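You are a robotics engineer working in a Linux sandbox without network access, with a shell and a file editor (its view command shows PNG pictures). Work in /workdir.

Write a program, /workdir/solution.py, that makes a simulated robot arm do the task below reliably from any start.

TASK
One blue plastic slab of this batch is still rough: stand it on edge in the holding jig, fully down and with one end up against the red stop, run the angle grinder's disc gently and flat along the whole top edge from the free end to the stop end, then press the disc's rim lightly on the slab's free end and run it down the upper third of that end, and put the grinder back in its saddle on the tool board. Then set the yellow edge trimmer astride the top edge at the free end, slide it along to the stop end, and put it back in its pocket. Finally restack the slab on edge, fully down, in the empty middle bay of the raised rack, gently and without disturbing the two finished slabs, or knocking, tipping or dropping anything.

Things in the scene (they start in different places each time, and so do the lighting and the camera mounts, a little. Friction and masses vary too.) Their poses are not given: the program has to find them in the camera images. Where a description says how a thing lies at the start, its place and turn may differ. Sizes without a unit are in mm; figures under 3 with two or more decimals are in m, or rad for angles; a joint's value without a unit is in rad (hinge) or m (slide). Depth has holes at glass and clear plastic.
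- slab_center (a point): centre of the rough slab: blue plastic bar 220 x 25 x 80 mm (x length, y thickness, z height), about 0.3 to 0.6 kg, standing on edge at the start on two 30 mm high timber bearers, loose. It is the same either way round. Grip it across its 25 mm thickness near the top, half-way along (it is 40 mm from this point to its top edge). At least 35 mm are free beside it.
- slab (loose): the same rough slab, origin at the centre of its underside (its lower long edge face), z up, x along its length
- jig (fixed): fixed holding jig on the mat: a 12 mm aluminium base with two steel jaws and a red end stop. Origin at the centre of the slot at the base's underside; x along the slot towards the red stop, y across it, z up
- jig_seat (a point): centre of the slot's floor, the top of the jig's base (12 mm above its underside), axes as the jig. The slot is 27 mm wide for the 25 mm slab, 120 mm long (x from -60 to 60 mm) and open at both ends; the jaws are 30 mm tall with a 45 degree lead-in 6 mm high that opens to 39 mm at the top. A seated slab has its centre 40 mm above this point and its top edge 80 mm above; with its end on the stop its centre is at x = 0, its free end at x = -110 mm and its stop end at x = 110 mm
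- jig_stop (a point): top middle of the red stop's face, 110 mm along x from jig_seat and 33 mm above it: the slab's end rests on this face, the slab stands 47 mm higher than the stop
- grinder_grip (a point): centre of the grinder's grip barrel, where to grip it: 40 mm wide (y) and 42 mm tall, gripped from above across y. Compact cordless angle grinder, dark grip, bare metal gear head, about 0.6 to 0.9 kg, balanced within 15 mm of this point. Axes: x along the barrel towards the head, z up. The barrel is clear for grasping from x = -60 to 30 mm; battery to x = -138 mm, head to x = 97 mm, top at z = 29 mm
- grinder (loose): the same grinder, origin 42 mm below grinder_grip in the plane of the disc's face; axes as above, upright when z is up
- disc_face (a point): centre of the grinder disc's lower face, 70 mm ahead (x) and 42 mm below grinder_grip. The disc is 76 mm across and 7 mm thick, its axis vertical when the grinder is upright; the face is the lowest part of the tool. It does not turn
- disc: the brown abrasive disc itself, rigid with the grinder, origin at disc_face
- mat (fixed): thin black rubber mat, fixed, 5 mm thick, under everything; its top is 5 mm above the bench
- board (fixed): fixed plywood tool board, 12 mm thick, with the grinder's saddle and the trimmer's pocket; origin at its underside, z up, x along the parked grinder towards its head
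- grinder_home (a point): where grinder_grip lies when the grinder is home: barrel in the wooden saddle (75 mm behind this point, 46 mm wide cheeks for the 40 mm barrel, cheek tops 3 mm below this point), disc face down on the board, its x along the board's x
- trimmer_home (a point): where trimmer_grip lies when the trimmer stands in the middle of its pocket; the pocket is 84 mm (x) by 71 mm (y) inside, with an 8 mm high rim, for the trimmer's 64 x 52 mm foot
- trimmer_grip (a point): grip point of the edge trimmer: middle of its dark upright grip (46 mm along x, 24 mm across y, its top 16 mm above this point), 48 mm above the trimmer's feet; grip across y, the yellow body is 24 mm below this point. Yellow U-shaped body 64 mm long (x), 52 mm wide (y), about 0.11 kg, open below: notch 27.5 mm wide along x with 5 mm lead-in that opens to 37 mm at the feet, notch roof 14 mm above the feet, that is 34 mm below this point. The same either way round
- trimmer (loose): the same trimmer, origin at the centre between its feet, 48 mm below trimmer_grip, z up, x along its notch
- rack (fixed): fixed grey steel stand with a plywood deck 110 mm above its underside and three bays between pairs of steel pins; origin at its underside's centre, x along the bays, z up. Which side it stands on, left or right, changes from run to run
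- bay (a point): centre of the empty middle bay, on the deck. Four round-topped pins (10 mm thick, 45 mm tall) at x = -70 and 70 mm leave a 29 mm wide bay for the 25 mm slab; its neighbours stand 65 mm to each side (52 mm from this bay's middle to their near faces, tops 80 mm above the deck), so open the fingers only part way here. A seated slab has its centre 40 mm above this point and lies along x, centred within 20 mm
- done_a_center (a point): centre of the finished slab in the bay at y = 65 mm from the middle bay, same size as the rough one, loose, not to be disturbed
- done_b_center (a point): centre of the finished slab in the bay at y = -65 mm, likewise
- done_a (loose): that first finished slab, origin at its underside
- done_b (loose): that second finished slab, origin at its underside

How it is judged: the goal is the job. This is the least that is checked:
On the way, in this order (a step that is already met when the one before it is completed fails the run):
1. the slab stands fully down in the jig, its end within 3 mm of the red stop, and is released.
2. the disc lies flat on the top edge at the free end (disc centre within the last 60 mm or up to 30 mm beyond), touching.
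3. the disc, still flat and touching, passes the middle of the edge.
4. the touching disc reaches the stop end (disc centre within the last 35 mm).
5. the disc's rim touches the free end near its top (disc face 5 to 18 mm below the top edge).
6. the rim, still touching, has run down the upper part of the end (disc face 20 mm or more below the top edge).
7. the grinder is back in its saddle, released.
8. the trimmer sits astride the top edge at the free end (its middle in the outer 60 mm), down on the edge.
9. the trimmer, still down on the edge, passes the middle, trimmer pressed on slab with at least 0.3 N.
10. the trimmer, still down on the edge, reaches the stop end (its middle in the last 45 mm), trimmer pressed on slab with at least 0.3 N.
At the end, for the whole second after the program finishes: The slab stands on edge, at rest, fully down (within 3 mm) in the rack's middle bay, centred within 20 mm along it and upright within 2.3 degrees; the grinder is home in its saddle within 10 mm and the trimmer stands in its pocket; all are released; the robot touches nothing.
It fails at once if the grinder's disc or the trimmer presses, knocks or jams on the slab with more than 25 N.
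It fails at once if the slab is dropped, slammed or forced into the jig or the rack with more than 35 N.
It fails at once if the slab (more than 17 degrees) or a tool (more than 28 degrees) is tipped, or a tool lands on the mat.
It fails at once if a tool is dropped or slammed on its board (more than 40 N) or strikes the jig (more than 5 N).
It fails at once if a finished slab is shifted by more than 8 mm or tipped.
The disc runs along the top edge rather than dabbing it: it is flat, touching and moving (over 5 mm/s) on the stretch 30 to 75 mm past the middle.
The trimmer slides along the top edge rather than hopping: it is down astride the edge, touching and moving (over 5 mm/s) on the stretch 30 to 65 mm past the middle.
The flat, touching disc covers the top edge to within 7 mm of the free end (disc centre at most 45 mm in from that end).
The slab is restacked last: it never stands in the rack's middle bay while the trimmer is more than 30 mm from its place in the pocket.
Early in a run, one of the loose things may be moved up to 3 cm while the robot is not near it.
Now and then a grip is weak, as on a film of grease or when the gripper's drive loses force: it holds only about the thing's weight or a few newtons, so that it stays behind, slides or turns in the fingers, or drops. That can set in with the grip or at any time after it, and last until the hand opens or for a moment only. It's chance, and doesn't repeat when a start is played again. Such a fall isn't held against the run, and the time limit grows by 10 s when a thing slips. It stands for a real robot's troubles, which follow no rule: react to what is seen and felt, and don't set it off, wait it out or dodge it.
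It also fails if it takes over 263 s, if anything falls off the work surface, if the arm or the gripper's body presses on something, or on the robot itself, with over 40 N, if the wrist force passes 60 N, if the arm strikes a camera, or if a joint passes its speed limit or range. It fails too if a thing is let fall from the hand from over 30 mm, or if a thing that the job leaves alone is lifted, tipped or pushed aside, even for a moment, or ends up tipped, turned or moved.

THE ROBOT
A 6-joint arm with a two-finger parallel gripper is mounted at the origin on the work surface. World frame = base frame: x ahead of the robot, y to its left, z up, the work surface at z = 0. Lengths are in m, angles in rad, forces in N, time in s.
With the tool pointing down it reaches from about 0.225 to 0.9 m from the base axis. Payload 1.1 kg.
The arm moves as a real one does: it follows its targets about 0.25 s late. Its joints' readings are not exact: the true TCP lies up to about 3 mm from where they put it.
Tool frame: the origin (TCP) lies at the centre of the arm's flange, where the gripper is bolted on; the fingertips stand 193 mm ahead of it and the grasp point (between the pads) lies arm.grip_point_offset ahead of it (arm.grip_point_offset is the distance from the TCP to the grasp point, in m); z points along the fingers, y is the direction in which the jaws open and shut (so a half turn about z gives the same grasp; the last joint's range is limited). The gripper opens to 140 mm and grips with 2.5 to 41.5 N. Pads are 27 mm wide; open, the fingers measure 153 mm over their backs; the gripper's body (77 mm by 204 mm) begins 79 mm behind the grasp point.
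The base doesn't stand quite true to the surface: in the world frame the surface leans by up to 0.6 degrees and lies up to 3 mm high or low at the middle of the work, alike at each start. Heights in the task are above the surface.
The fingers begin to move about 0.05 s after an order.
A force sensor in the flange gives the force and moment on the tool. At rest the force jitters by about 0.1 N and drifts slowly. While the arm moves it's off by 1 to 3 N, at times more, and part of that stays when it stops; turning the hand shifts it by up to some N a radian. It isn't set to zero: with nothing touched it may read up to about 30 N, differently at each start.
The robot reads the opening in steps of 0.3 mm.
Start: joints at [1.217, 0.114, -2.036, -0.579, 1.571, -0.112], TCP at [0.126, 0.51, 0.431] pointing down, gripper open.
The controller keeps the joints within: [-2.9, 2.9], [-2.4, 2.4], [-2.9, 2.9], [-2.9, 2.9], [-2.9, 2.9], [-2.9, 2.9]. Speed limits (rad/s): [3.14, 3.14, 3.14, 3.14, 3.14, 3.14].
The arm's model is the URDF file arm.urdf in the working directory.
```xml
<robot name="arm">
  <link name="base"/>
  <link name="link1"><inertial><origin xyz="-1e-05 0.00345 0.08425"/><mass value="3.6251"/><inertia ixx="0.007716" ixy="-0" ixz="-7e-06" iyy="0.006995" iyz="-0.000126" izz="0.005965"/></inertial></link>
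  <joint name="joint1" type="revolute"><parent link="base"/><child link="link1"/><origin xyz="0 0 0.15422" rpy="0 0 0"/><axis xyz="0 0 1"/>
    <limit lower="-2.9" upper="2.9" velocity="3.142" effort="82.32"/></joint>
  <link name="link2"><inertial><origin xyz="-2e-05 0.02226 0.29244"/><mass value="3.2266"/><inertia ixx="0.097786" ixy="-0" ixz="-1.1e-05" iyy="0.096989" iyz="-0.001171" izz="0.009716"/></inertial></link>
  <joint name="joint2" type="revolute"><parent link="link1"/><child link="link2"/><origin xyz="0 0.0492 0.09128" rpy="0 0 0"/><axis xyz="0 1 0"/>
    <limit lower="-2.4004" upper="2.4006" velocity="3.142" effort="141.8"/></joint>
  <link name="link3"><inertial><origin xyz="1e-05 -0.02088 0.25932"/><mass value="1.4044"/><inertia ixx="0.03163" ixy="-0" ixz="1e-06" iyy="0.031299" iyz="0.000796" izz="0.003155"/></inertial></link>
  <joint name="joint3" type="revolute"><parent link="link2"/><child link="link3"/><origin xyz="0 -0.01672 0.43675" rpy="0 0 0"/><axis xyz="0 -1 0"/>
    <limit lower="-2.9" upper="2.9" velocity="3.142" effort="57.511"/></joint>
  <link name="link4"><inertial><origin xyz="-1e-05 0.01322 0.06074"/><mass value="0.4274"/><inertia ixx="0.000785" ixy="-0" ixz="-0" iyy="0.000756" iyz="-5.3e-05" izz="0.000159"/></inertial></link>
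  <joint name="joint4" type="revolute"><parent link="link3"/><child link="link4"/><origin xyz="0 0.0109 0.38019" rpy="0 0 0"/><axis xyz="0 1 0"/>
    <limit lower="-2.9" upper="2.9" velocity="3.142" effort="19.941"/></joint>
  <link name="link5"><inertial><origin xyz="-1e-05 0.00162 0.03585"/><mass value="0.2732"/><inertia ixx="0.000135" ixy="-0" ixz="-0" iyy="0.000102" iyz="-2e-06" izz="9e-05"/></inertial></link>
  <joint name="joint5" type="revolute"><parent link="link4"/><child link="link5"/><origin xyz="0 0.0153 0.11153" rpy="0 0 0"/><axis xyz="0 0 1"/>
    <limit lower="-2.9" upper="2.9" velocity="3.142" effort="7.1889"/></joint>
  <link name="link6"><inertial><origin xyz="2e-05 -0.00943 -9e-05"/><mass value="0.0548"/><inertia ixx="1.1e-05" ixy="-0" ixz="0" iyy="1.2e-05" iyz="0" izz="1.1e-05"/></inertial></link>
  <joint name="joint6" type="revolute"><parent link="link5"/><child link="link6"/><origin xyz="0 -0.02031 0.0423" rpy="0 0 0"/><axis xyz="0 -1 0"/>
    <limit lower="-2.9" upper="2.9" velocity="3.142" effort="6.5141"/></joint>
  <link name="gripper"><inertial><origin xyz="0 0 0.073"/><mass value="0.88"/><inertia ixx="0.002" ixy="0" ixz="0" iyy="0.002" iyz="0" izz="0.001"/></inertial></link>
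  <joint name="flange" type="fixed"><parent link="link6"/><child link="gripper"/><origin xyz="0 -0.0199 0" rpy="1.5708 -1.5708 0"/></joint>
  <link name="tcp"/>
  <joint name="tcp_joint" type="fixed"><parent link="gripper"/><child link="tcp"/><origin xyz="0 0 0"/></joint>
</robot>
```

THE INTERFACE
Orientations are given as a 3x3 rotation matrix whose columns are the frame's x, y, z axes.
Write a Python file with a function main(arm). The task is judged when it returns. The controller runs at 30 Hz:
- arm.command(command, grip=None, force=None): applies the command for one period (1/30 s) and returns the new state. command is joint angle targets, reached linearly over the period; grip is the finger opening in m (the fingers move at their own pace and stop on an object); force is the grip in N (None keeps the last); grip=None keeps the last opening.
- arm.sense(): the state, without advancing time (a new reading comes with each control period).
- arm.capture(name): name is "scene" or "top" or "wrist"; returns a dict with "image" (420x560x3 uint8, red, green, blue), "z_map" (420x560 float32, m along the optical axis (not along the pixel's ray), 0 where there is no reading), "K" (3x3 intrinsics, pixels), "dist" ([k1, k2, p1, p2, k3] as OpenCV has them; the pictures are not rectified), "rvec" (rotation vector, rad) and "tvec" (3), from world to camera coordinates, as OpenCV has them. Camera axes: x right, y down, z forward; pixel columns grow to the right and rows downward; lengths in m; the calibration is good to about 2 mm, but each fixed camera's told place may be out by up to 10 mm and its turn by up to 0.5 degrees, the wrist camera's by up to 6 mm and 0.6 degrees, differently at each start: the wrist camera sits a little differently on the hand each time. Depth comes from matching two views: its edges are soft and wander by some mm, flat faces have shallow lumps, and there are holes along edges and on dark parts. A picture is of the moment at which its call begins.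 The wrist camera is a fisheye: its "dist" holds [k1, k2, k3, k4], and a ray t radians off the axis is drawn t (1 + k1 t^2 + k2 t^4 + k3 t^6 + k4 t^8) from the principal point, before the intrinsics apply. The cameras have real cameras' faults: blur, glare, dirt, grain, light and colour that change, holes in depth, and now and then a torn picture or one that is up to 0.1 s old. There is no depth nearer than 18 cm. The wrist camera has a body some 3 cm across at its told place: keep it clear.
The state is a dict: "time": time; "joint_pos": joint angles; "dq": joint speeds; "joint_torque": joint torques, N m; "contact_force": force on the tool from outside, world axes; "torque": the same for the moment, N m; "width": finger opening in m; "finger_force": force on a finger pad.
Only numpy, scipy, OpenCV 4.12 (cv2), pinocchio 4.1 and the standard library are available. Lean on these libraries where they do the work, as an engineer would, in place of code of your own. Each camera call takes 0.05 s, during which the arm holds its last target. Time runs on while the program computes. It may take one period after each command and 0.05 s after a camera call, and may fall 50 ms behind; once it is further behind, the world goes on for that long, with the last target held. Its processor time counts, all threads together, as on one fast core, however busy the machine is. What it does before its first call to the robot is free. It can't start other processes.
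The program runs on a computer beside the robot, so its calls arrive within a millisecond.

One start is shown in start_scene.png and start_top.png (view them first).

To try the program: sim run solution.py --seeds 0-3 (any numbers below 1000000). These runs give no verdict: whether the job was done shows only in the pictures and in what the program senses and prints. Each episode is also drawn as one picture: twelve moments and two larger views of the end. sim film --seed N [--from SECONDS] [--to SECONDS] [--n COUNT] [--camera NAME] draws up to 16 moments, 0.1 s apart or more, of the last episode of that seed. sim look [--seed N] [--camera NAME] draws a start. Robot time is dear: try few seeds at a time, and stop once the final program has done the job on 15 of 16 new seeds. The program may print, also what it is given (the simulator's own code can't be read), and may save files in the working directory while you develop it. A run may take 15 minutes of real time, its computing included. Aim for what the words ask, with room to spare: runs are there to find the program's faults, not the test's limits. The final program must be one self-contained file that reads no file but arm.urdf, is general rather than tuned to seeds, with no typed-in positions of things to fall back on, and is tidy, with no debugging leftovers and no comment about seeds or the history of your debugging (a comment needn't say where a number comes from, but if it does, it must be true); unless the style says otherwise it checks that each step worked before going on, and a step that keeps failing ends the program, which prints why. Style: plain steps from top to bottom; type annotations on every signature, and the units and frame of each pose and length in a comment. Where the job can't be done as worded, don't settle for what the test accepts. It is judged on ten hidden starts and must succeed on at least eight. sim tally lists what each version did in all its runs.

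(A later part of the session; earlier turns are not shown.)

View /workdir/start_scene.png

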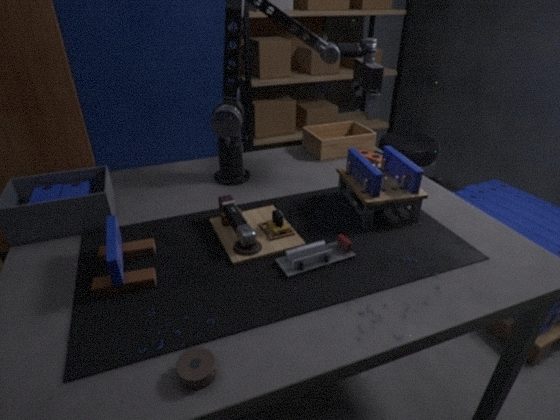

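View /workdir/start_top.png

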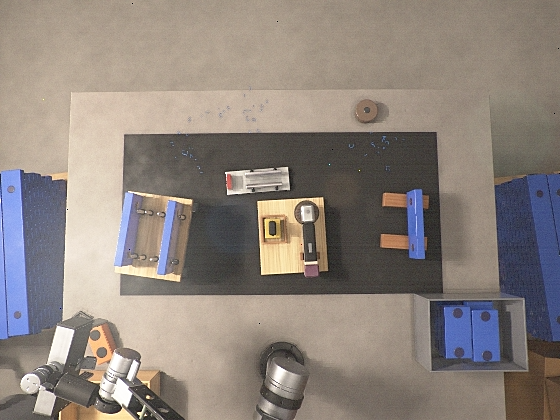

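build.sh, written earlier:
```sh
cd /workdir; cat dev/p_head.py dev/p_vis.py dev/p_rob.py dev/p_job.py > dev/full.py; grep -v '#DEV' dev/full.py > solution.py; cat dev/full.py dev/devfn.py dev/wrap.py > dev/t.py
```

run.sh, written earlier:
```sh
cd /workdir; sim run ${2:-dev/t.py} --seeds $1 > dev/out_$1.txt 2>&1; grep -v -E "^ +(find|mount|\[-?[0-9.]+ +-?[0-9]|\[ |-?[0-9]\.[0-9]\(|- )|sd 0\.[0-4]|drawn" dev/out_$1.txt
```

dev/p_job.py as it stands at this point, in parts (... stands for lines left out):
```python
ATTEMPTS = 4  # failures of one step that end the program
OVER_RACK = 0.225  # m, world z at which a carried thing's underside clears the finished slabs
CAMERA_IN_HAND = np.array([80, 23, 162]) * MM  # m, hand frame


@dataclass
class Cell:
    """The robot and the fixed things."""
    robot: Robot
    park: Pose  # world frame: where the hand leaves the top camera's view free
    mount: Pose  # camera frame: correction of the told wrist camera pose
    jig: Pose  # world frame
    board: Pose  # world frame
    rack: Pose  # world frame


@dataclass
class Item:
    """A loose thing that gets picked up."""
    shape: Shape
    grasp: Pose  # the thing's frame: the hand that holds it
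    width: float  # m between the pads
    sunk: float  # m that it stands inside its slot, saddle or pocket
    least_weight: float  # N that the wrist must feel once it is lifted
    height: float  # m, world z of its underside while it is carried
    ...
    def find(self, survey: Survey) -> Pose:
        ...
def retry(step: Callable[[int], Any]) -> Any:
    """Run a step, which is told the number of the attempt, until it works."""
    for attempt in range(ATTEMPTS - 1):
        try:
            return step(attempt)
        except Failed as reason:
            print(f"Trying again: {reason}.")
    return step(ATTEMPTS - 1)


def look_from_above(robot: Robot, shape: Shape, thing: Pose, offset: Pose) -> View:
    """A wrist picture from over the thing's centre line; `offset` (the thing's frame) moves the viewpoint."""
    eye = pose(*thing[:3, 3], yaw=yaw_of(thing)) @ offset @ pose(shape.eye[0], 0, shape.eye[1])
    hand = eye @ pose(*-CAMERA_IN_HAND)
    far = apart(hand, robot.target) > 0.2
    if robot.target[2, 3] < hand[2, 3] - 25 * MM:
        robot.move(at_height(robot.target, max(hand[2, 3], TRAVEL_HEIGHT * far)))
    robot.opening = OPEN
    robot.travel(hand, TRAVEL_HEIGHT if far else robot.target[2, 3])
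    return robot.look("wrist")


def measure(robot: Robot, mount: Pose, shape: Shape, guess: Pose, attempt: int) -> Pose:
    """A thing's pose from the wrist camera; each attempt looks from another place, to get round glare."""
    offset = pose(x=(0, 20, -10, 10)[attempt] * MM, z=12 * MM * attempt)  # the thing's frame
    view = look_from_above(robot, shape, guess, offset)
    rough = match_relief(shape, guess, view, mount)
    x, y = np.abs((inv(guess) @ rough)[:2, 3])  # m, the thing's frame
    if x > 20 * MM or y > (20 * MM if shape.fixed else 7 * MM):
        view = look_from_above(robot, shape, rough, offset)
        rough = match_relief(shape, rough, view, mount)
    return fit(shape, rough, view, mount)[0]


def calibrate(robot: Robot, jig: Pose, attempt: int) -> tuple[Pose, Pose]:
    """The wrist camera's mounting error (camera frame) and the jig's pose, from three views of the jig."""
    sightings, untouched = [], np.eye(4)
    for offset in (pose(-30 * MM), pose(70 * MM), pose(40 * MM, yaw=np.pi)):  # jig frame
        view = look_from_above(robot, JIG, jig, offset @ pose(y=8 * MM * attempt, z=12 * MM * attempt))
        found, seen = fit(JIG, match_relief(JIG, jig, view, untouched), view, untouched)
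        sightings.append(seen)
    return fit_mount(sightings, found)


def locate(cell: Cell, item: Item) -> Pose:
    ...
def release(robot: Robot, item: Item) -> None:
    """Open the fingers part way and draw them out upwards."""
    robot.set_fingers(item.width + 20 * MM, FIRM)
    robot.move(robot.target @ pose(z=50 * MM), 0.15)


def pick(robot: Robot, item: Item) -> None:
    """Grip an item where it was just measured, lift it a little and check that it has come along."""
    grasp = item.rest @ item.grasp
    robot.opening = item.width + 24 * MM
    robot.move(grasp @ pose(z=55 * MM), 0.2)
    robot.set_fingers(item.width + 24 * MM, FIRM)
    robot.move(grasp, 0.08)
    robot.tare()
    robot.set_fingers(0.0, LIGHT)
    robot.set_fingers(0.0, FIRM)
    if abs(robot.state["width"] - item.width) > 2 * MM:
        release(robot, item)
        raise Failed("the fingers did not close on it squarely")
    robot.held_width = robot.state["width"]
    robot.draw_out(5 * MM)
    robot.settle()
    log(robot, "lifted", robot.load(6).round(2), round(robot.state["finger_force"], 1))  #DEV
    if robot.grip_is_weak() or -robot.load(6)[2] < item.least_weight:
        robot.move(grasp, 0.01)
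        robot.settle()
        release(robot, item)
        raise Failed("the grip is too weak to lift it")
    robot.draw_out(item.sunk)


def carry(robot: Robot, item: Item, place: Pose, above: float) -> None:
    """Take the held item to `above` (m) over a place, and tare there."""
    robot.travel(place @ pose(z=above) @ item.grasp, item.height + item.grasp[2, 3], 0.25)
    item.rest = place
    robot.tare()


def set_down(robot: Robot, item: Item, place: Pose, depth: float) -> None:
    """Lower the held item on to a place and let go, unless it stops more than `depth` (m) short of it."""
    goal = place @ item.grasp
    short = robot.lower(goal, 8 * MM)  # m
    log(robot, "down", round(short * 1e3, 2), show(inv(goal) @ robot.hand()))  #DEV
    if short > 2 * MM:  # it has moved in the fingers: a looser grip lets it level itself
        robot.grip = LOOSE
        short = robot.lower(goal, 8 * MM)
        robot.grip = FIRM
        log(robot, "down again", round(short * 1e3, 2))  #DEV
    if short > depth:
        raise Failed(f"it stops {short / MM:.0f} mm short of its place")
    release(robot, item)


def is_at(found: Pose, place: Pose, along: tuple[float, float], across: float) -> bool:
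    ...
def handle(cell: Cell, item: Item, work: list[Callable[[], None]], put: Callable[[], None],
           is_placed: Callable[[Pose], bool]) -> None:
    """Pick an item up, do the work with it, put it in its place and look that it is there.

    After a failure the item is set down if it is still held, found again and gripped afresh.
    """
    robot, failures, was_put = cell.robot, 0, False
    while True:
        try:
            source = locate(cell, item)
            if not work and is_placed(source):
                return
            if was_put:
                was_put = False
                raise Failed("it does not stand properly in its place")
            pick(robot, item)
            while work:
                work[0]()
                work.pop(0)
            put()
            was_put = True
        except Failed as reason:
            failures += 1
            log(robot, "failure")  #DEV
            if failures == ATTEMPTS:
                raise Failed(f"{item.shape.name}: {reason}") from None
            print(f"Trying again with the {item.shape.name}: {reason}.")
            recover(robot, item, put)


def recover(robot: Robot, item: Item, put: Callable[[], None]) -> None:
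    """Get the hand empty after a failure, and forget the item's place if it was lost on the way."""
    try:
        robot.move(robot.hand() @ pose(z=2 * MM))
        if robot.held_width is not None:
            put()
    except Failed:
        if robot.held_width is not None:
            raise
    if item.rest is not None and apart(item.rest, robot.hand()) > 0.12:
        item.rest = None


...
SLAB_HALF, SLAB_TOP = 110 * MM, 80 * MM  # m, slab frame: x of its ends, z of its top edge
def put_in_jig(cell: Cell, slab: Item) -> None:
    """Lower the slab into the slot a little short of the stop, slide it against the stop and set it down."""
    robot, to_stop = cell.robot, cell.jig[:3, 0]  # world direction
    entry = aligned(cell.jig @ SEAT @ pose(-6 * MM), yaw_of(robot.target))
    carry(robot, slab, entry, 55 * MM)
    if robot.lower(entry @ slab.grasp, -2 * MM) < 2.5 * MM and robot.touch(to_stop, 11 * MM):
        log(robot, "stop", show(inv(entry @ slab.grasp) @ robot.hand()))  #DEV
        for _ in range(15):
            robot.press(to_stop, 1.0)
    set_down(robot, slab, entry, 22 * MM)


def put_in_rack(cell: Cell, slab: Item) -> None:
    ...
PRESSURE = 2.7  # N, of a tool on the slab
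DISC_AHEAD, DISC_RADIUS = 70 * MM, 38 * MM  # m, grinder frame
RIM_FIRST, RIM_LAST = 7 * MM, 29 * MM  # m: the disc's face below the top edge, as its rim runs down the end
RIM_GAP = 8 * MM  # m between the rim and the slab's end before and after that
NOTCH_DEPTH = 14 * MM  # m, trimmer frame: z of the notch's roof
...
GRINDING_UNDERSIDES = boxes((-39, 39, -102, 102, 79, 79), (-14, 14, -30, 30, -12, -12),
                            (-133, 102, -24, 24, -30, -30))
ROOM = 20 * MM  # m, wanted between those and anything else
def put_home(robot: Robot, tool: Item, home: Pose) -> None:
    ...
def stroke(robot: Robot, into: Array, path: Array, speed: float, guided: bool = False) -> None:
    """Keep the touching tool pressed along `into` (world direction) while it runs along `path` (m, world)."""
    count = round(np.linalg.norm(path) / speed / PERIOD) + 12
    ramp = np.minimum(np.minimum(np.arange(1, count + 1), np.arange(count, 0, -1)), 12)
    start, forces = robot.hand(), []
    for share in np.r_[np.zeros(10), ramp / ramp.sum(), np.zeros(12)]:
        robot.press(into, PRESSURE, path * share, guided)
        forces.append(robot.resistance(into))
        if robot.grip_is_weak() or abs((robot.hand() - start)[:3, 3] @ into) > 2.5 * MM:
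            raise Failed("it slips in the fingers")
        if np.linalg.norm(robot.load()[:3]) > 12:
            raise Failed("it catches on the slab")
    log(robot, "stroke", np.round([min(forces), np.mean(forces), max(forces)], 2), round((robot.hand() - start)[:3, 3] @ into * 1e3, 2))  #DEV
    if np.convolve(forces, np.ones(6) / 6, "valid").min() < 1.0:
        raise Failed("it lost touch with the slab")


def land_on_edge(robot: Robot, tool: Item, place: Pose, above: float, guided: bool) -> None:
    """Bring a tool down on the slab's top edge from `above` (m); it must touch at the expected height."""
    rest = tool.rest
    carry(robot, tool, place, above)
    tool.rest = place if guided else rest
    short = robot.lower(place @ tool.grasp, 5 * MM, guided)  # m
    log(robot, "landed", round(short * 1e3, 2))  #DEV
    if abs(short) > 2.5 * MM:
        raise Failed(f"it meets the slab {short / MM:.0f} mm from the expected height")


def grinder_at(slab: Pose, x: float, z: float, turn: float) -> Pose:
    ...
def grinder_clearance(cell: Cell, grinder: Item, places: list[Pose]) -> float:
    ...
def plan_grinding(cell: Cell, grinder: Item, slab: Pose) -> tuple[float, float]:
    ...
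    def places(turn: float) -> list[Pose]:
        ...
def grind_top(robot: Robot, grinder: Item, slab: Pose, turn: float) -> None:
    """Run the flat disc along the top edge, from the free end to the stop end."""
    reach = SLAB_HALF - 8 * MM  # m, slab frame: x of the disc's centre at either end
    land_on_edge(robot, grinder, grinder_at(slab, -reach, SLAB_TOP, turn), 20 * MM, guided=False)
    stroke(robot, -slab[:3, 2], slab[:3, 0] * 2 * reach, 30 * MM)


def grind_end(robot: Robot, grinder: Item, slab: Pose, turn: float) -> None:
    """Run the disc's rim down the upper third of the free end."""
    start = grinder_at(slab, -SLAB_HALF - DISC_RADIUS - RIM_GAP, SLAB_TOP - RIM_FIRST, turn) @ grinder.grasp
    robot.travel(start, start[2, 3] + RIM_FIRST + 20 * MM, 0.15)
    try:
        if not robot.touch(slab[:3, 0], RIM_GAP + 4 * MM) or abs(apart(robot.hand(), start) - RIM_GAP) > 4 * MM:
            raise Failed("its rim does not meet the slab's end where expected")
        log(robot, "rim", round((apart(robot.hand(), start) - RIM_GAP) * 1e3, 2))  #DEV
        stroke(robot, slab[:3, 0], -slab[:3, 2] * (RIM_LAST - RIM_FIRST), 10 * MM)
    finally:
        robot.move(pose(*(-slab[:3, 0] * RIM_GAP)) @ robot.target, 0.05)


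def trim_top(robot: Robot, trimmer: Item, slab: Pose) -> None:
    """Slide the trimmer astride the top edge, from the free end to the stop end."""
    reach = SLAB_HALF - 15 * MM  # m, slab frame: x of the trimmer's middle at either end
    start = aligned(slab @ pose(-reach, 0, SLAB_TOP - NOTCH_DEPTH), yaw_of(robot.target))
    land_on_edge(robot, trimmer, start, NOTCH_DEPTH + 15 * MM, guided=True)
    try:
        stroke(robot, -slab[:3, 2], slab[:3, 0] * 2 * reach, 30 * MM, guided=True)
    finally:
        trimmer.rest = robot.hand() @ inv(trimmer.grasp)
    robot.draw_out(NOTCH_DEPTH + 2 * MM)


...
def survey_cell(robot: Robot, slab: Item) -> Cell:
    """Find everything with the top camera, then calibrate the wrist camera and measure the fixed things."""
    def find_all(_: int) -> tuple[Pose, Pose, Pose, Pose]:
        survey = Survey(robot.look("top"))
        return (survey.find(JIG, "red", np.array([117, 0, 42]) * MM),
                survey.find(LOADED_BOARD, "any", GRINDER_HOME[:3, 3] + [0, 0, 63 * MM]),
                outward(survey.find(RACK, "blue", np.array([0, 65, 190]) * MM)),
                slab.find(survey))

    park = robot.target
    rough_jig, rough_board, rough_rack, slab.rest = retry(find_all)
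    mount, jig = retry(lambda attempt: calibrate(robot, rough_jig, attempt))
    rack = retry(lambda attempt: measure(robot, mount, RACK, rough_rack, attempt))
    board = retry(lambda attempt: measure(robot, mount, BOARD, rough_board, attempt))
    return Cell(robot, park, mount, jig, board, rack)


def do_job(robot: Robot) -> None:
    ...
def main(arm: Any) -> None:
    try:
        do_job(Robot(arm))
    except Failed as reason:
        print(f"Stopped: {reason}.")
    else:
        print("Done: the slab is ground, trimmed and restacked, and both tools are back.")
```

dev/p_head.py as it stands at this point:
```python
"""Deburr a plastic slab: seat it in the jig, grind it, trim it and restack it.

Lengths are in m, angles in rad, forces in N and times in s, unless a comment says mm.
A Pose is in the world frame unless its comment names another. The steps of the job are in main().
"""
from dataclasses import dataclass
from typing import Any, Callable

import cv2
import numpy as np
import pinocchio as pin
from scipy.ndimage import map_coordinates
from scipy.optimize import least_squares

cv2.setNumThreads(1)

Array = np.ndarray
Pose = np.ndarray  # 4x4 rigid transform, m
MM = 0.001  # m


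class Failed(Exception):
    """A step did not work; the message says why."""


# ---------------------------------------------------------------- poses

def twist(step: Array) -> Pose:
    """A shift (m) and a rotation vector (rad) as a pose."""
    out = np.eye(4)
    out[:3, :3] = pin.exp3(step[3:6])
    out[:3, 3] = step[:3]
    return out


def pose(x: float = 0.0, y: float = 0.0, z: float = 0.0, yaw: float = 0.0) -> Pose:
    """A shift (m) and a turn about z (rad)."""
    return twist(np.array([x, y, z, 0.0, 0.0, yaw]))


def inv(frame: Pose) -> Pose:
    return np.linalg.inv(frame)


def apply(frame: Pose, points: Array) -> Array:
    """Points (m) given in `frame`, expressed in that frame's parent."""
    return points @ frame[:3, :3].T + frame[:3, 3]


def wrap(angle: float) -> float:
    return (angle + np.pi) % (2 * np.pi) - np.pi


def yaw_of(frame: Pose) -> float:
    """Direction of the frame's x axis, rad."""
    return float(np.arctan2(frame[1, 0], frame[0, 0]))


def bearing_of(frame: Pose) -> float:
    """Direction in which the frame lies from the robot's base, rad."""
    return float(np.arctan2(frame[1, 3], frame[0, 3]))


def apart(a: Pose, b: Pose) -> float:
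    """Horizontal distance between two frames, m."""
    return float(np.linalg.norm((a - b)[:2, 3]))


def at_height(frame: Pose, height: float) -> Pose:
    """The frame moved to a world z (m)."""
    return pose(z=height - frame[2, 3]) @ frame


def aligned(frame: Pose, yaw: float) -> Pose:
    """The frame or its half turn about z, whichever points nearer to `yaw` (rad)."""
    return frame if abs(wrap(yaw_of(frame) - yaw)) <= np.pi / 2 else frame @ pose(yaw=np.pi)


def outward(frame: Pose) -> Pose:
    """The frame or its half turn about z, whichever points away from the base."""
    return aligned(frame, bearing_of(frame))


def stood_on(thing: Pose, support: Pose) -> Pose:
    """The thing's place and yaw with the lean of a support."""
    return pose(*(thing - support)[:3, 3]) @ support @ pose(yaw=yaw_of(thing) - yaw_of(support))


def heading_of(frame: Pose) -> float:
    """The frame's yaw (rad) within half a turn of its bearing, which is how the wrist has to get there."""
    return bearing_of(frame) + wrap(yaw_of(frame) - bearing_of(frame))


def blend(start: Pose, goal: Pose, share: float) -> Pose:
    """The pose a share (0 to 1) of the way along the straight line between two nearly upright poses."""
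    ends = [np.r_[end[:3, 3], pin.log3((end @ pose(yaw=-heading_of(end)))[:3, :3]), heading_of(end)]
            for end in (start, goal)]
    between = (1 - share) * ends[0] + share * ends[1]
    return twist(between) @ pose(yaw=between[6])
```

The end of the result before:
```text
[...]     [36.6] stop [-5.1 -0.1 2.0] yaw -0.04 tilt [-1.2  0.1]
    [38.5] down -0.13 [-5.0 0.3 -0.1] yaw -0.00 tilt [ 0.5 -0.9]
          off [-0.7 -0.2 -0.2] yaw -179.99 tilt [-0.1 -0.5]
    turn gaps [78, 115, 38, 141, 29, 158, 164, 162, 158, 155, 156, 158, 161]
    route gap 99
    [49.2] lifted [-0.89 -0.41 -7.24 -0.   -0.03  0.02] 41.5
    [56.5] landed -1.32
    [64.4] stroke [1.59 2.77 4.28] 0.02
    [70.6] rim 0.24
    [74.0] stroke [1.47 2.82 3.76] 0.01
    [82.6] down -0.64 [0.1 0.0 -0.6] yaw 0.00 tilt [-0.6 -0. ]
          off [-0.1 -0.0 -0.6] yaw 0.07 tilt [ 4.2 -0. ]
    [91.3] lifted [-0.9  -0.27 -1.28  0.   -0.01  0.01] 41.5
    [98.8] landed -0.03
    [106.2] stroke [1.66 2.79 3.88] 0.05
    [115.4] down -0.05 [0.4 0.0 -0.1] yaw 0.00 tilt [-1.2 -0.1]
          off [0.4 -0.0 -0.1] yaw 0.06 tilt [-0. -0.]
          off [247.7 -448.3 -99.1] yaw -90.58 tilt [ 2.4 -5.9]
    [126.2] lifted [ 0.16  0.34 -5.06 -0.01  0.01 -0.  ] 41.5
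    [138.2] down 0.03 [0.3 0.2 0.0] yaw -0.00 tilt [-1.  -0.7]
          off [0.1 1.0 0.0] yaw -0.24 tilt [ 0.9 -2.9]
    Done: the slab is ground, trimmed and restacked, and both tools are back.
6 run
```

```bash
cd /workdir; sim film --seed 8 --from 60 --to 77 --n 4 --camera scene; sim film --seed 8 --from 60 --to 77 --n 4 --camera top; grep -E "^seed|^ +(rack|tool board) |^ +\[[0-9]+\.[0-9] .* yaw" dev/out_4-9.txt | cut -c1-70; ls -t pics | head -3
```

```text
picture: /workdir/pics/part_2_8.png
picture: /workdir/pics/part_3_8.png
seed 4: ran (145.37 s, 2.67 s of it while the program computed)
          [641.7 -8.2 -2.4] yaw 89.92 tilt [1.3 3.3]
          rack [451.1 -302.4 -2.3] yaw -5.67 tilt [-0.2 -2.4] [-0.01 -
          tool board [418.8 -0.0 -3.2] yaw -1.79 tilt [0.6 2.3] [-0.44
seed 5: ran (140.47 s, 2.77 s of it while the program computed)
          [605.4 71.8 -1.8] yaw 92.96 tilt [2.9 3.5]
          rack [401.8 315.3 -3.3] yaw -7.88 tilt [-3.3 10. ] [-0.03 -0
          tool board [414.8 -55.5 -2.2] yaw 4.21 tilt [0.8 0.5] [0.04 
seed 6: ran (143.02 s, 3.02 s of it while the program computed)
          [696.6 70.7 6.3] yaw 94.45 tilt [1.6 3.9]
          rack [437.7 -358.7 6.4] yaw -3.08 tilt [-1.1 -1.8] [-0.1   0
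          tool board [468.3 5.6 5.8] yaw -4.26 tilt [0.3 2.2] [-0.54 -
seed 7: ran (143.15 s, 3.02 s of it while the program computed)
          [654.2 26.5 4.4] yaw 81.98 tilt [0.3 3.3]
          rack [484.8 366.6 2.2] yaw 5.47 tilt [-1.3  7.9] [-0.35 -0.0
          tool board [428.4 8.3 3.7] yaw 1.35 tilt [2.1 1.6] [-0.66 -0
seed 8: ran (145.97 s, 2.98 s of it while the program computed)
          [650.8 -98.4 3.7] yaw 81.64 tilt [3.2 1.8]
          rack [455.6 -293.9 3.6] yaw -2.23 tilt [ 0.3 -2.2] [-0.12  0
          tool board [445.9 97.9 2.2] yaw 1.21 tilt [1.9 2.6] [-0.27 -
seed 9: ran (142.65 s, 2.78 s of it while the program computed)
          [675.3 -45.7 5.7] yaw 96.54 tilt [0.8 3.4]
          rack [373.7 367.4 3.0] yaw 7.18 tilt [-1.6  7.3] [-0.04 -0.0
          tool board [451.0 85.6 4.4] yaw 4.84 tilt [1.1 4.8] [-0.74 -
seed 4 drawn, picture: /workdir/pics/film_22_4.png
seed 5 drawn, picture: /workdir/pics/film_22_5.png
seed 6 drawn, picture: /workdir/pics/film_22_6.png
seed 7 drawn, picture: /workdir/pics/film_22_7.png
seed 8 drawn, picture: /workdir/pics/film_22_8.png
seed 9 drawn, picture: /workdir/pics/film_22_9.png
part_3_8.png
part_2_8.png
film_22_9.png
```

View /workdir/pics/part_2_8.png

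View /workdir/pics/part_3_8.png

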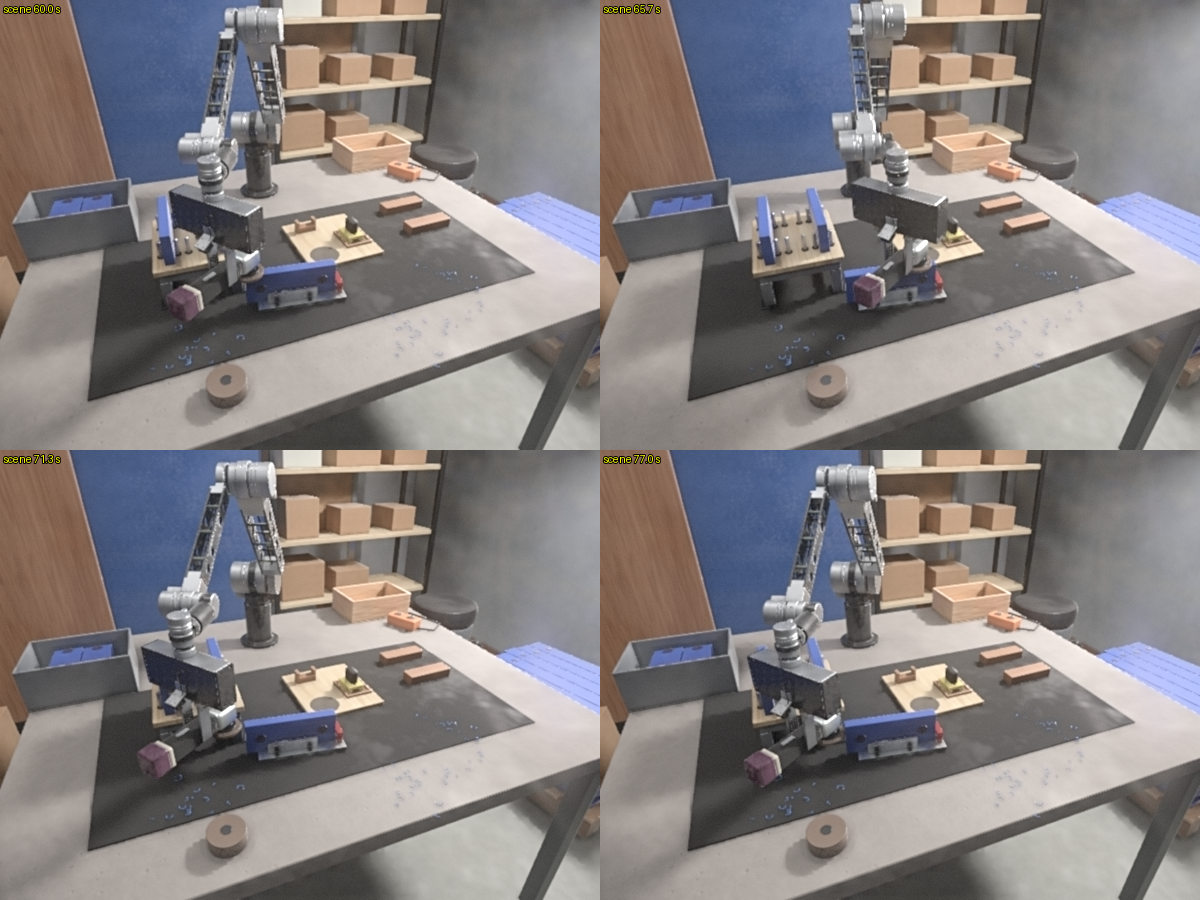

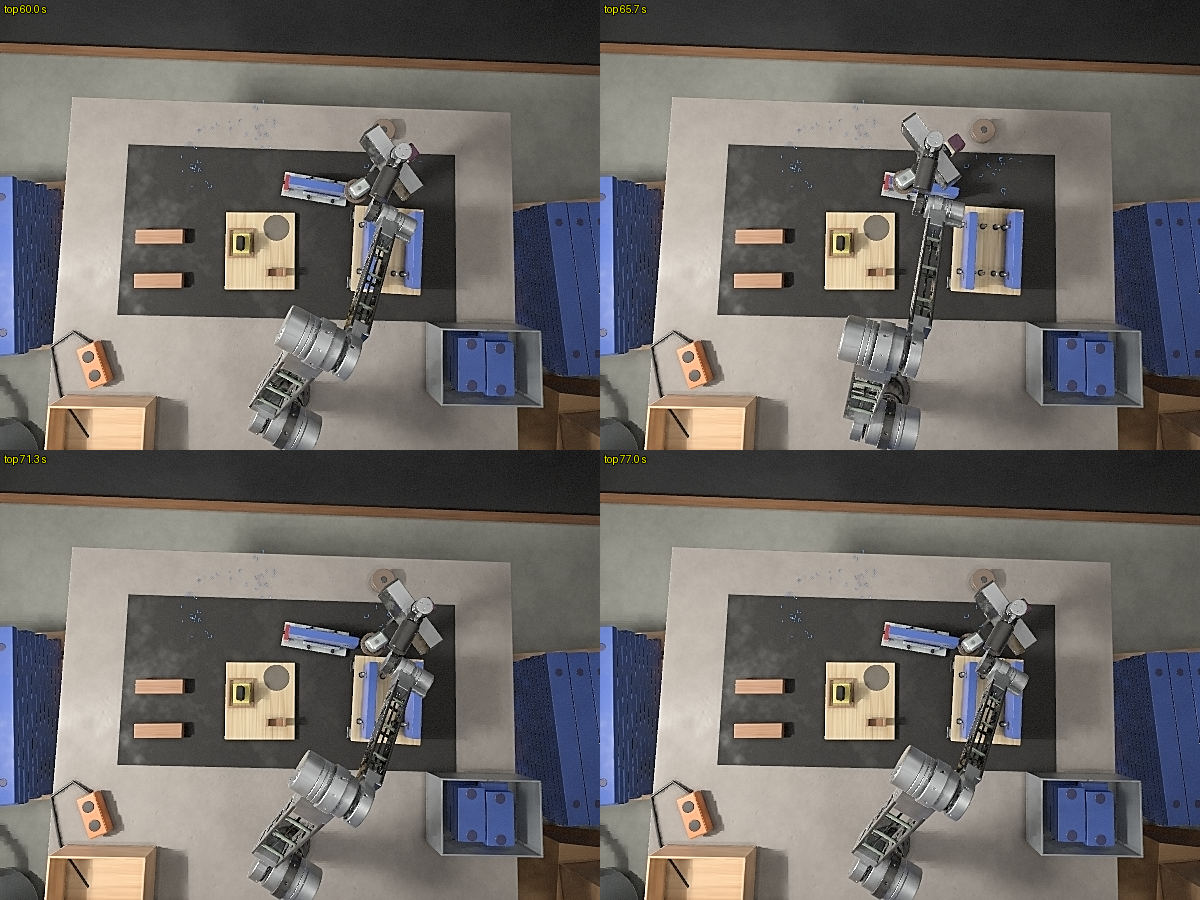

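```bash
cd /workdir; cat > dev/p_job.py <<'E'


# ---------------------------------------------------------------- looking

ATTEMPTS = 4  # failures of one step that end the program
CAMERA_IN_HAND = np.array([80, 23, 162]) * MM  # m, hand frame
OVER_RACK = 0.225  # m, world z at which a carried thing's underside, or the empty hand, clears the finished slabs


@dataclass
class Cell:
    """The robot and the fixed things."""
    robot: Robot
    park: Pose  # world frame: where the hand leaves the top camera's view free
    mount: Pose  # camera frame: correction of the told wrist camera pose
    jig: Pose  # world frame
    board: Pose  # world frame
    rack: Pose  # world frame


@dataclass
class Item:
    """A loose thing that gets picked up."""
    shape: Shape
    grasp: Pose  # the thing's frame: the hand that holds it
    width: float  # m between the pads
    sunk: float  # m that it stands inside its slot, saddle or pocket
    height: float  # m, world z of its underside while it is carried
    least_weight: float | None  # N; None if it is too light for the wrist to weigh
    reversible: bool  # the same either way round
    colour: str  # of its top, for the top camera
    bases: tuple[float, ...]  # m above the mat at which the top camera looks for it
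    rest: Pose | None = None  # world frame: where it last stood, None if that is not known

    def find(self, survey: Survey) -> Pose:
        return survey.find(self.shape, self.colour, np.array([0, 0, self.shape.boxes[-1, 5]]), self.bases)


def retry(step: Callable[[int], Any]) -> Any:
    """Run a step, which is told the number of the attempt, until it works."""
    for attempt in range(ATTEMPTS - 1):
        try:
            return step(attempt)
        except Failed as reason:
            print(f"Trying again: {reason}.")
    return step(ATTEMPTS - 1)


def gap_to(frame: Pose, solids: Array, points: Array) -> float:
    """Least distance (m) from points (m, world frame) to boxes (m, in `frame`) or the space beneath them."""
    local = apply(inv(frame), points)[:, None]
    return float(np.linalg.norm(local - np.clip(local, solids[:, 0::2] * [1, 1, 0], solids[:, 1::2]), axis=2).min())


def look_from_above(cell: Cell, shape: Shape, thing: Pose, offset: Pose) -> View:
    """A wrist picture from over the thing's centre line; `offset` (the thing's frame) moves the viewpoint."""
    robot = cell.robot
    eye = pose(*thing[:3, 3], yaw=yaw_of(thing)) @ offset @ pose(shape.eye[0], 0, shape.eye[1])  # world frame
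    hand = eye @ pose(*-CAMERA_IN_HAND)  # world frame
    route = np.linspace(robot.target[:3, 3], hand[:3, 3], 20) * [1, 1, 0]  # m, world frame, on the bench
    near_rack = [gap_to(cell.rack, RACK.boxes[-2:], part) < 0.11 for part in (route, route[-1:])]
    height = max(hand[2, 3], OVER_RACK if near_rack[0] else min(robot.target[2, 3], OVER_RACK))  # m, world z
    if robot.target[2, 3] < height - 25 * MM:
        robot.move(at_height(robot.target, height))
    robot.opening = OPEN
    robot.travel(at_height(hand, height) if near_rack[1] else hand, height)
    return robot.look("wrist")


def measure(cell: Cell, shape: Shape, guess: Pose, attempt: int) -> Pose:
    """A thing's pose from the wrist camera; each attempt looks from another place, to get round glare."""
    offset = pose(x=(0, 20, -10, 10)[attempt] * MM, z=12 * MM * attempt)  # the thing's frame
    view = look_from_above(cell, shape, guess, offset)
    rough = match_relief(shape, guess, view, cell.mount)  # world frame
    x, y = np.abs((inv(guess) @ rough)[:2, 3])  # m, the thing's frame
    if x > 20 * MM or y > (20 * MM if shape.fixed else 7 * MM):
        view = look_from_above(cell, shape, rough, offset)
        rough = match_relief(shape, rough, view, cell.mount)
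    return fit(shape, rough, view, cell.mount)[0]


def calibrate(cell: Cell, attempt: int) -> tuple[Pose, Pose]:
    """The wrist camera's mounting error (camera frame) and the jig's pose, from three views of the jig."""
    sightings = []
    for offset in (pose(-30 * MM), pose(70 * MM), pose(40 * MM, yaw=np.pi)):  # jig frame
        view = look_from_above(cell, JIG, cell.jig, offset @ pose(y=8 * MM * attempt, z=12 * MM * attempt))
        found, seen = fit(JIG, match_relief(JIG, cell.jig, view, cell.mount), view, cell.mount)
        sightings.append(seen)
    return fit_mount(sightings, found)


def survey_cell(robot: Robot, slab: Item) -> Cell:
    """Find everything with the top camera, then calibrate the wrist camera and measure the fixed things."""
    def find_all(_: int) -> Cell:
        survey = Survey(robot.look("top"))
        slab.rest = slab.find(survey)
        return Cell(robot, park=robot.target, mount=np.eye(4),
                    jig=survey.find(JIG, "red", np.array([117, 0, 42]) * MM),
                    board=survey.find(LOADED_BOARD, "any", GRINDER_HOME[:3, 3] + [0, 0, 63 * MM]),
                    rack=outward(survey.find(RACK, "blue", np.array([0, 65, 190]) * MM)))

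    cell = retry(find_all)
    cell.mount, cell.jig = retry(lambda attempt: calibrate(cell, attempt))
    cell.rack = retry(lambda attempt: measure(cell, RACK, cell.rack, attempt))
    cell.board = retry(lambda attempt: measure(cell, BOARD, cell.board, attempt))
    return cell


def locate(cell: Cell, item: Item) -> Pose:
    """Measure where an item stands; the top camera searches for it first if its place is not known."""
    robot = cell.robot
    if item.rest is None:
        robot.travel(cell.park, OVER_RACK)
        item.rest = item.find(Survey(robot.look("top")))
    guess, item.rest = stood_on(item.rest, cell.board), None  # world frame
    if item.reversible:
        sideways = abs(np.sin(yaw_of(guess) - bearing_of(guess))) > 0.9
        guess = aligned(guess, yaw_of(robot.target)) if sideways else outward(guess)
    item.rest = retry(lambda attempt: measure(cell, item.shape, guess, attempt))
    return item.rest


def is_at(found: Pose, place: Pose, along: tuple[float, float], across: float) -> bool:
    """Whether a thing stands fully down, level and straight on a place, within limits (m) in the place's x and y."""
    off = inv(place) @ found  # the place's frame
    print("      off", show(off))  #DEV
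    return bool(along[0] < off[0, 3] < along[1] and abs(off[1, 3]) < across and abs(off[2, 3]) < 2 * MM
                and abs(off[1, 0]) < 0.07 and abs(off[2, 0]) < 0.02)


# ---------------------------------------------------------------- picking and placing

def release(robot: Robot, item: Item) -> None:
    """Open the fingers part way and draw them out upwards."""
    robot.set_fingers(item.width + 20 * MM, FIRM)
    robot.move(robot.target @ pose(z=50 * MM), 0.15)


def pick(robot: Robot, item: Item) -> None:
    """Grip an item where it was just measured, check that it comes along, and lift it out."""
    grasp = item.rest @ item.grasp  # world frame
    robot.opening = item.width + 24 * MM
    robot.move(grasp @ pose(z=55 * MM), 0.2)
    robot.set_fingers(item.width + 24 * MM, FIRM)
    robot.move(grasp, 0.08)
    robot.tare()
    robot.set_fingers(0.0, LIGHT)
    robot.set_fingers(0.0, FIRM)
    if abs(robot.state["width"] - item.width) > 2 * MM:
        release(robot, item)
        raise Failed("the fingers did not close on it squarely")
    robot.held_width = robot.state["width"]
    robot.draw_out(5 * MM)
    robot.settle()
    log(robot, "lifted", robot.load(6).round(2), round(robot.state["finger_force"], 1))  #DEV
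    if robot.grip_is_weak() or (item.least_weight is not None and -robot.load(6)[2] < item.least_weight):
        robot.move(grasp, 0.01)
        robot.settle()
        release(robot, item)
        raise Failed("the grip is too weak to lift it")
    robot.draw_out(item.sunk)


def carry(robot: Robot, item: Item, place: Pose, above: float) -> None:
    """Take the held item to `above` (m) over a place, and tare there."""
    goal = place @ pose(z=above) @ item.grasp  # world frame
    height = max(item.height + item.grasp[2, 3], goal[2, 3])  # m, world z of the hand
    robot.travel(at_height(goal, height), height, 0.25)
    item.rest = place
    robot.move(goal, 0.2)
    robot.tare()


def set_down(robot: Robot, item: Item, place: Pose, depth: float) -> None:
    """Lower the held item on to a place and let go, unless it stops more than `depth` (m) short of it."""
    goal = place @ item.grasp  # world frame
    short = robot.lower(goal, 8 * MM)  # m
    log(robot, "down", round(short * 1e3, 2), show(inv(goal) @ robot.hand()))  #DEV
    if short > 2 * MM:  # it has moved in the fingers: a looser grip lets it level itself
        robot.grip = LOOSE
        short = robot.lower(goal, 8 * MM)
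        robot.grip = FIRM
        log(robot, "down again", round(short * 1e3, 2))  #DEV
    if short > depth:
        raise Failed(f"it stops {short / MM:.0f} mm short of its place")
    release(robot, item)


def recover(robot: Robot, item: Item, put: Callable[[], None]) -> None:
    """Get the hand empty after a failure, and forget the item's place if it was lost on the way."""
    try:
        robot.move(robot.hand())
        if robot.held_width is not None:
            put()
    except Failed:
        if robot.held_width is not None:
            raise
    robot.settle()
    if item.rest is not None and apart(item.rest, robot.hand()) > 0.1:
        item.rest = None


def handle(cell: Cell, item: Item, work: list[Callable[[], None]], put: Callable[[], None],
           is_placed: Callable[[Pose], bool]) -> None:
    """Pick an item up, do each piece of work with it, put it in its place and see that it is there.

    After a failure the item is set down if it is still held, found again and gripped afresh.
    """
    failures = 0
    while True:
        try:
            found = locate(cell, item)  # world frame
            if not work and is_placed(found):
                return
            pick(cell.robot, item)
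            while work:
                work[0]()
                work.pop(0)
            put()
            if is_placed(locate(cell, item)):
                return
            raise Failed("it does not stand properly in its place")
        except Failed as reason:
            failures += 1
            log(cell.robot, "failure")  #DEV
            if failures == ATTEMPTS:
                raise Failed(f"{item.shape.name}: {reason}") from None
            print(f"Trying again with the {item.shape.name}: {reason}.")
            recover(cell.robot, item, put)


def put_in_jig(cell: Cell, slab: Item) -> None:
    """Lower the slab into the slot a little short of the stop, slide it against the stop and set it down."""
    robot, to_stop = cell.robot, cell.jig[:3, 0]  # world direction
    entry = aligned(cell.jig @ SEAT @ pose(-9 * MM), yaw_of(robot.target))  # world frame
    carry(robot, slab, entry, 55 * MM)
    if robot.lower(entry @ slab.grasp, -2 * MM) < 2.5 * MM and robot.touch(to_stop, 15 * MM):
        log(robot, "stop", show(inv(entry @ slab.grasp) @ robot.hand()))  #DEV
        for _ in range(15):
            robot.press(to_stop, 1.0)
    set_down(robot, slab, entry, 24 * MM)


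def put_in_rack(cell: Cell, slab: Item) -> None:
    slab.height = OVER_RACK
    carry(cell.robot, slab, cell.rack @ BAY, 65 * MM)
    set_down(cell.robot, slab, cell.rack @ BAY, 34 * MM)


def put_home(robot: Robot, tool: Item, home: Pose) -> None:
    carry(robot, tool, home, 45 * MM)
    set_down(robot, tool, home, 30 * MM)


# ---------------------------------------------------------------- grinding and trimming

PRESSURE = 2.8  # N, of a tool on the slab
SLAB_HALF, SLAB_TOP = 110 * MM, 80 * MM  # m, slab frame: x of its ends, z of its top edge
DISC_AHEAD, DISC_RADIUS = 70 * MM, 38 * MM  # m, grinder frame
RIM_FIRST, RIM_LAST = 7 * MM, 29 * MM  # m: the disc's face below the top edge, as its rim runs down the end
RIM_GAP = 8 * MM  # m between the rim and the slab's end, before and after that
NOTCH_DEPTH = 14 * MM  # m, trimmer frame: z of the notch's roof
# Undersides of the gripper's body, its fingers and the grinder it holds, mm in the hand frame.
GRINDING_UNDERSIDES = boxes((-39, 39, -102, 102, 79, 79), (-14, 14, -30, 30, -12, -12),
                            (-133, 102, -24, 24, -30, -30))
ROOM = 20 * MM  # m, wanted between those and anything else


def plan_grinding(cell: Cell, grinder: Item, slab: Pose) -> tuple[Pose, float]:
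    """The grinder's pose relative to a point on the slab's centre line (slab axes), and its carrying height (m).

    It is held as near square to the slab, as well centred and as low as the rack and the trimmer allow.
    """
    undersides = np.vstack([top_points(part[None], 150) for part in GRINDING_UNDERSIDES])  # m, hand frame
    stations = [slab @ pose(-SLAB_HALF - DISC_RADIUS - RIM_GAP, 0, SLAB_TOP - RIM_LAST)]  # world frame
    stations += [slab @ pose(x, 0, SLAB_TOP) for x in np.linspace(-SLAB_HALF, SLAB_HALF, 7)]

    def disc_room(side: float) -> float:
        centres = np.array([(station @ pose(y=side))[:3, 3] for station in stations])  # m, world frame
        return min(gap_to(cell.rack, RACK.boxes[1:], centres) - DISC_RADIUS, 6 * MM)

    def body_room(places: list[Pose]) -> float:
        if any(abs(heading_of(place) - bearing_of(place)) > 2.75 for place in places):
            return 0.0  # beyond the wrist's range
        points = np.vstack([apply(place @ grinder.grasp, undersides) for place in places])  # m, world frame
        return min(gap_to(cell.rack, RACK.boxes[1:], points),
                   gap_to(cell.board @ TRIMMER_HOME, TRIMMER.boxes[1:], points), ROOM)

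    side = max(np.array([0, -5, 5, -10, 10]) * MM, key=disc_room)  # m, slab frame: y of the disc's centre
    square = min((-np.pi / 2, np.pi / 2), key=lambda turn: abs(wrap(yaw_of(slab) + turn - bearing_of(slab))))
    turns = square - np.sign(square) * np.radians([0, 10, -10, 20, -20, -30, *range(30, 161, 10)])  # rad
    hold = max((pose(y=side, yaw=turn) @ pose(-DISC_AHEAD) for turn in turns),
               key=lambda option: body_room([station @ option for station in stations]))
    places = [station @ hold for station in stations]  # world frame
    route = [at_height(blend(cell.board @ GRINDER_HOME, place, share), grinder.height)
             for place in places for share in np.linspace(0.1, 0.9, 7)]  # world frame
    print("plan", side, round(np.degrees(yaw_of(hold))), np.round([disc_room(side), body_room(places), body_room(route)], 4))  #DEV
    if min(disc_room(side), body_room(places)) < 1.5 * MM:
        raise Failed("the rack leaves no room for the grinder at the slab's end")
    return hold, grinder.height if body_room(route) >= ROOM else OVER_RACK


def land_on_edge(robot: Robot, tool: Item, place: Pose, guided: bool) -> None:
    """Bring a tool down on the slab's top edge; it must touch at the expected height."""
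    carry(robot, tool, place, 35 * MM)
    short = robot.lower(place @ tool.grasp, 5 * MM, guided)  # m
    log(robot, "landed", round(short * 1e3, 2))  #DEV
    if abs(short) > 3 * MM:
        raise Failed(f"it meets the slab {short / MM:.0f} mm from the expected height")


def stroke(robot: Robot, into: Array, path: Array, speed: float, guided: bool) -> None:
    """Keep the touching tool pressed along `into` (world direction) while it runs along `path` (m, world) at m/s."""
    count = round(np.linalg.norm(path) / speed / PERIOD) + 12
    ramp = np.minimum(np.minimum(np.arange(1, count + 1), np.arange(count, 0, -1)), 12)
    start, forces = robot.hand(), []  # world frame; N
    for share in np.r_[np.zeros(10), ramp / ramp.sum(), np.zeros(12)]:
        robot.press(into, PRESSURE, path * share, guided)
        forces.append(robot.resistance(into))
        if robot.grip_is_weak() or abs((robot.hand() - start)[:3, 3] @ into) > 2.5 * MM:
            raise Failed("it slips in the fingers")
        if np.linalg.norm(robot.load()[:3]) > 12:
            raise Failed("it catches on the slab")
    log(robot, "stroke", np.round([np.convolve(forces, np.ones(6) / 6, "valid").min(), np.mean(forces), max(forces)], 2), round((robot.hand() - start)[:3, 3] @ into * 1e3, 2))  #DEV
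    if np.convolve(forces, np.ones(6) / 6, "valid").min() < 1.0:
        raise Failed("it lost touch with the slab")


def grind_top(robot: Robot, grinder: Item, slab: Pose, hold: Pose) -> None:
    """Run the flat disc along the top edge, from the free end to the stop end."""
    reach = SLAB_HALF - 8 * MM  # m, slab frame: x of the disc's centre at either end
    land_on_edge(robot, grinder, slab @ pose(-reach, 0, SLAB_TOP) @ hold, guided=False)
    stroke(robot, -slab[:3, 2], slab[:3, 0] * 2 * reach, 30 * MM, guided=False)


def grind_end(robot: Robot, grinder: Item, slab: Pose, hold: Pose) -> None:
    """Run the disc's rim down the upper third of the free end."""
    to_stop = slab[:3, 0]  # world direction
    place = slab @ pose(-SLAB_HALF - DISC_RADIUS - RIM_GAP, 0, SLAB_TOP - RIM_FIRST) @ hold  # world frame
    start = place @ grinder.grasp  # world frame
    carry(robot, grinder, place, 0.0)
    try:
        if not robot.touch(to_stop, RIM_GAP + 4 * MM) or apart(robot.hand(), start) < RIM_GAP - 4 * MM:
            raise Failed("its rim does not meet the slab's end where expected")
        log(robot, "rim", round((apart(robot.hand(), start) - RIM_GAP) * 1e3, 2))  #DEV
        stroke(robot, to_stop, -slab[:3, 2] * (RIM_LAST - RIM_FIRST), 10 * MM, guided=False)
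    finally:
        robot.move(at_height(start, robot.target[2, 3]), 0.05)


def trim_top(robot: Robot, trimmer: Item, slab: Pose) -> None:
    """Slide the trimmer astride the top edge, from the free end to the stop end."""
    reach = SLAB_HALF - 15 * MM  # m, slab frame: x of the trimmer's middle at either end
    start = aligned(slab @ pose(-reach, 0, SLAB_TOP - NOTCH_DEPTH), yaw_of(robot.target))  # world frame
    land_on_edge(robot, trimmer, start, guided=True)
    try:
        stroke(robot, -slab[:3, 2], slab[:3, 0] * 2 * reach, 30 * MM, guided=True)
    finally:
        trimmer.rest = robot.hand() @ inv(trimmer.grasp)
        robot.draw_out(NOTCH_DEPTH + 2 * MM)


# ---------------------------------------------------------------- the job

def do_job(robot: Robot) -> None:
    """The steps of the job; any of them raises Failed if it keeps going wrong."""
    slab = Item(SLAB, grasp=pose(z=54 * MM), width=25 * MM, sunk=26 * MM, height=0.125, least_weight=2.0,
                reversible=True, colour="blue", bases=(30 * MM, 6 * MM))
    grinder = Item(GRINDER, grasp=pose(-5 * MM, 0, 42 * MM), width=40 * MM, sunk=16 * MM, height=0.135,
                   least_weight=4.5, reversible=False, colour="any", bases=(6 * MM,))
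    trimmer = Item(TRIMMER, grasp=pose(z=48 * MM), width=24 * MM, sunk=8 * MM, height=0.135, least_weight=None,
                   reversible=True, colour="any", bases=(6 * MM, 78 * MM))

    # 1. Find everything.
    cell = survey_cell(robot, slab)
    seat, bay = cell.jig @ SEAT, cell.rack @ BAY  # world frame
    grinder.rest = saddle = cell.board @ GRINDER_HOME  # world frame
    trimmer.rest = pocket = cell.board @ TRIMMER_HOME  # world frame

    # 2. Stand the slab in the jig, against the stop.
    handle(cell, slab, work=[], put=lambda: put_in_jig(cell, slab),
           is_placed=lambda found: is_at(found, seat, (-2 * MM, 3 * MM), 3 * MM))
    seated = aligned(slab.rest, yaw_of(seat))  # world frame, x towards the stop

    # 3. Grind its top edge and its free end, and put the grinder back.
    hold, grinder.height = plan_grinding(cell, grinder, seated)
    handle(cell, grinder,
           work=[lambda: grind_top(robot, grinder, seated, hold), lambda: grind_end(robot, grinder, seated, hold)],
           put=lambda: put_home(robot, grinder, saddle),
           is_placed=lambda found: is_at(found, saddle, (-5 * MM, 5 * MM), 4 * MM))

    # 4. Trim its top edge, and put the trimmer back.
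    handle(cell, trimmer, work=[lambda: trim_top(robot, trimmer, seated)],
           put=lambda: put_home(robot, trimmer, pocket),
           is_placed=lambda found: is_at(found, pocket, (-7 * MM, 7 * MM), 7 * MM))

    # 5. Restack it in the rack's middle bay.
    handle(cell, slab, work=[], put=lambda: put_in_rack(cell, slab),
           is_placed=lambda found: is_at(found, bay, (-12 * MM, 12 * MM), 4 * MM))


def main(arm: Any) -> None:
    try:
        do_job(Robot(arm))
    except Failed as reason:
        print(f"Stopped: {reason}.")
    else:
        print("Done: the slab is ground, trimmed and restacked, and both tools are back.")
E
sed -i '/^TRAVEL_HEIGHT/d' dev/p_rob.py; sed -i 's/The steps of the job are in main()/The steps of the job are in do_job()/' dev/p_head.py
cat > dev/inject.py <<'E'


# dev only: emulate weak grips. FAULTS: (function name, call number, delay s, duration s or None=until open, grip N or 0=let go, hide from finger_force)
_m2 = main
def main(arm):
    G = globals(); armed = []; counts = {}
    for name in {f[0] for f in FAULTS}:
        def mk(name, fn):
            def w(*a, **k):
                counts[name] = counts.get(name, 0) + 1
                for f in FAULTS:
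                    if f[0] == name and f[1] == counts[name]: armed.append([arm.sense()['time'] + f[2], *f[3:], None])
                return fn(*a, **k)
            return w
        G[name] = mk(name, G[name])
    class Q:
        grip_point_offset = arm.grip_point_offset
        sense = staticmethod(arm.sense); capture = staticmethod(arm.capture)
        def command(s, q, grip=None, force=None):
            t = arm.sense()['time']; hide = False; f0 = force
            for a in armed[:]:
                if t < a[0]: continue
                if a[4] is None: a[4] = arm.sense()['width']; print(f'INJECT {t:.2f}', a)
                if grip > 0 or (a[1] is not None and t > a[0] + a[1]): armed.remove(a); continue
                hide = a[3]
                if a[2]: force = a[2]
                else: grip = a[4] + 0.0015
            st = dict(arm.command(q, grip=grip, force=force))
            if hide: st['finger_force'] = f0
            return st
    _m2(Q())
E
cat > dev/inj.sh <<'E'
cd /workdir; (cat dev/t.py; echo "FAULTS = $2"; cat dev/inject.py) > dev/ti_$1.py; sh dev/run.sh $1 dev/ti_$1.py
E
sh dev/build.sh; rm -f dev/log_* dev/cap_*
sh dev/inj.sh 8 "[('put_in_jig',1,1.5,0.06,0,True),('stroke',1,2.0,None,5,True)]" > dev/o1 & 
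sh dev/inj.sh 10 "[('pick',1,3.2,1.5,0,True),('stroke',3,3.0,2.5,0,True),('put_in_rack',1,7.0,0.5,0,True)]" > dev/o2; wait; cat dev/o1 dev/o2
```

```text
seed 8: ran (57.76 s, 3.16 s of it while the program computed)
  peaks (forces smoothed over 0.04 s; joint_speed as a share of its limit): {'wrist_N': 5.75, 'joint_speed': 0.8}
  printed:
    log 38_54
          off [465.4 309.9 15.6] yaw -84.43 tilt [2.1 3.4]
    [24.2] lifted [ 0.45 -0.37 -5.25 -0.   -0.01  0.  ] 41.5
    INJECT 27.18 [27.1833, 0.06, 0, True, 0.024960000000000003]
    [27.4] failure
    Trying again with the slab: it slipped out of the fingers.
    Trying again: the slab is not where it was expected.
    Trying again: the slab is not where it was expected.
    Trying again: the slab is not where it was expected.
    [39.9] failure
    Trying again with the slab: the slab is not where it was expected.
    Trying again: the arm cannot reach the pose.
          slab [231.8 -728.1 47.8] yaw -94.60 tilt [ 1.4 -0. ] [-0.01 -0.33] - 0.1(12) 0.3(10) -0.1(1) sd 1.47 n [6. 7.] 24
    Trying again: the slab does not match its shape in the wrist picture.
    Trying again: the slab does not match its shape in the wrist picture.
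    [53.5] failure
    Trying again with the slab: the slab does not match its shape in the wrist picture.
    [56.4] failure
    Stopped: slab: the arm cannot reach the pose.
1 run
seed 10: ran (26.36 s, 1.57 s of it while the program computed)
  peaks (forces smoothed over 0.04 s; joint_speed as a share of its limit): {'wrist_N': 20.79, 'joint_speed': 0.72}
  printed:
    log 523_2635
          off [317.8 172.4 16.8] yaw -96.85 tilt [-0.8  1.5]
    INJECT 23.16 [23.1583, 1.5, 0, True, 0.024960000000000003]
    [24.3] lifted [-0.01 -0.01 -0.52  0.01 -0.02 -0.  ] 41.5
    [25.0] failure
    Trying again with the slab: the hand bumped into something.
    Stopped: the hand bumped into something.
1 run
```

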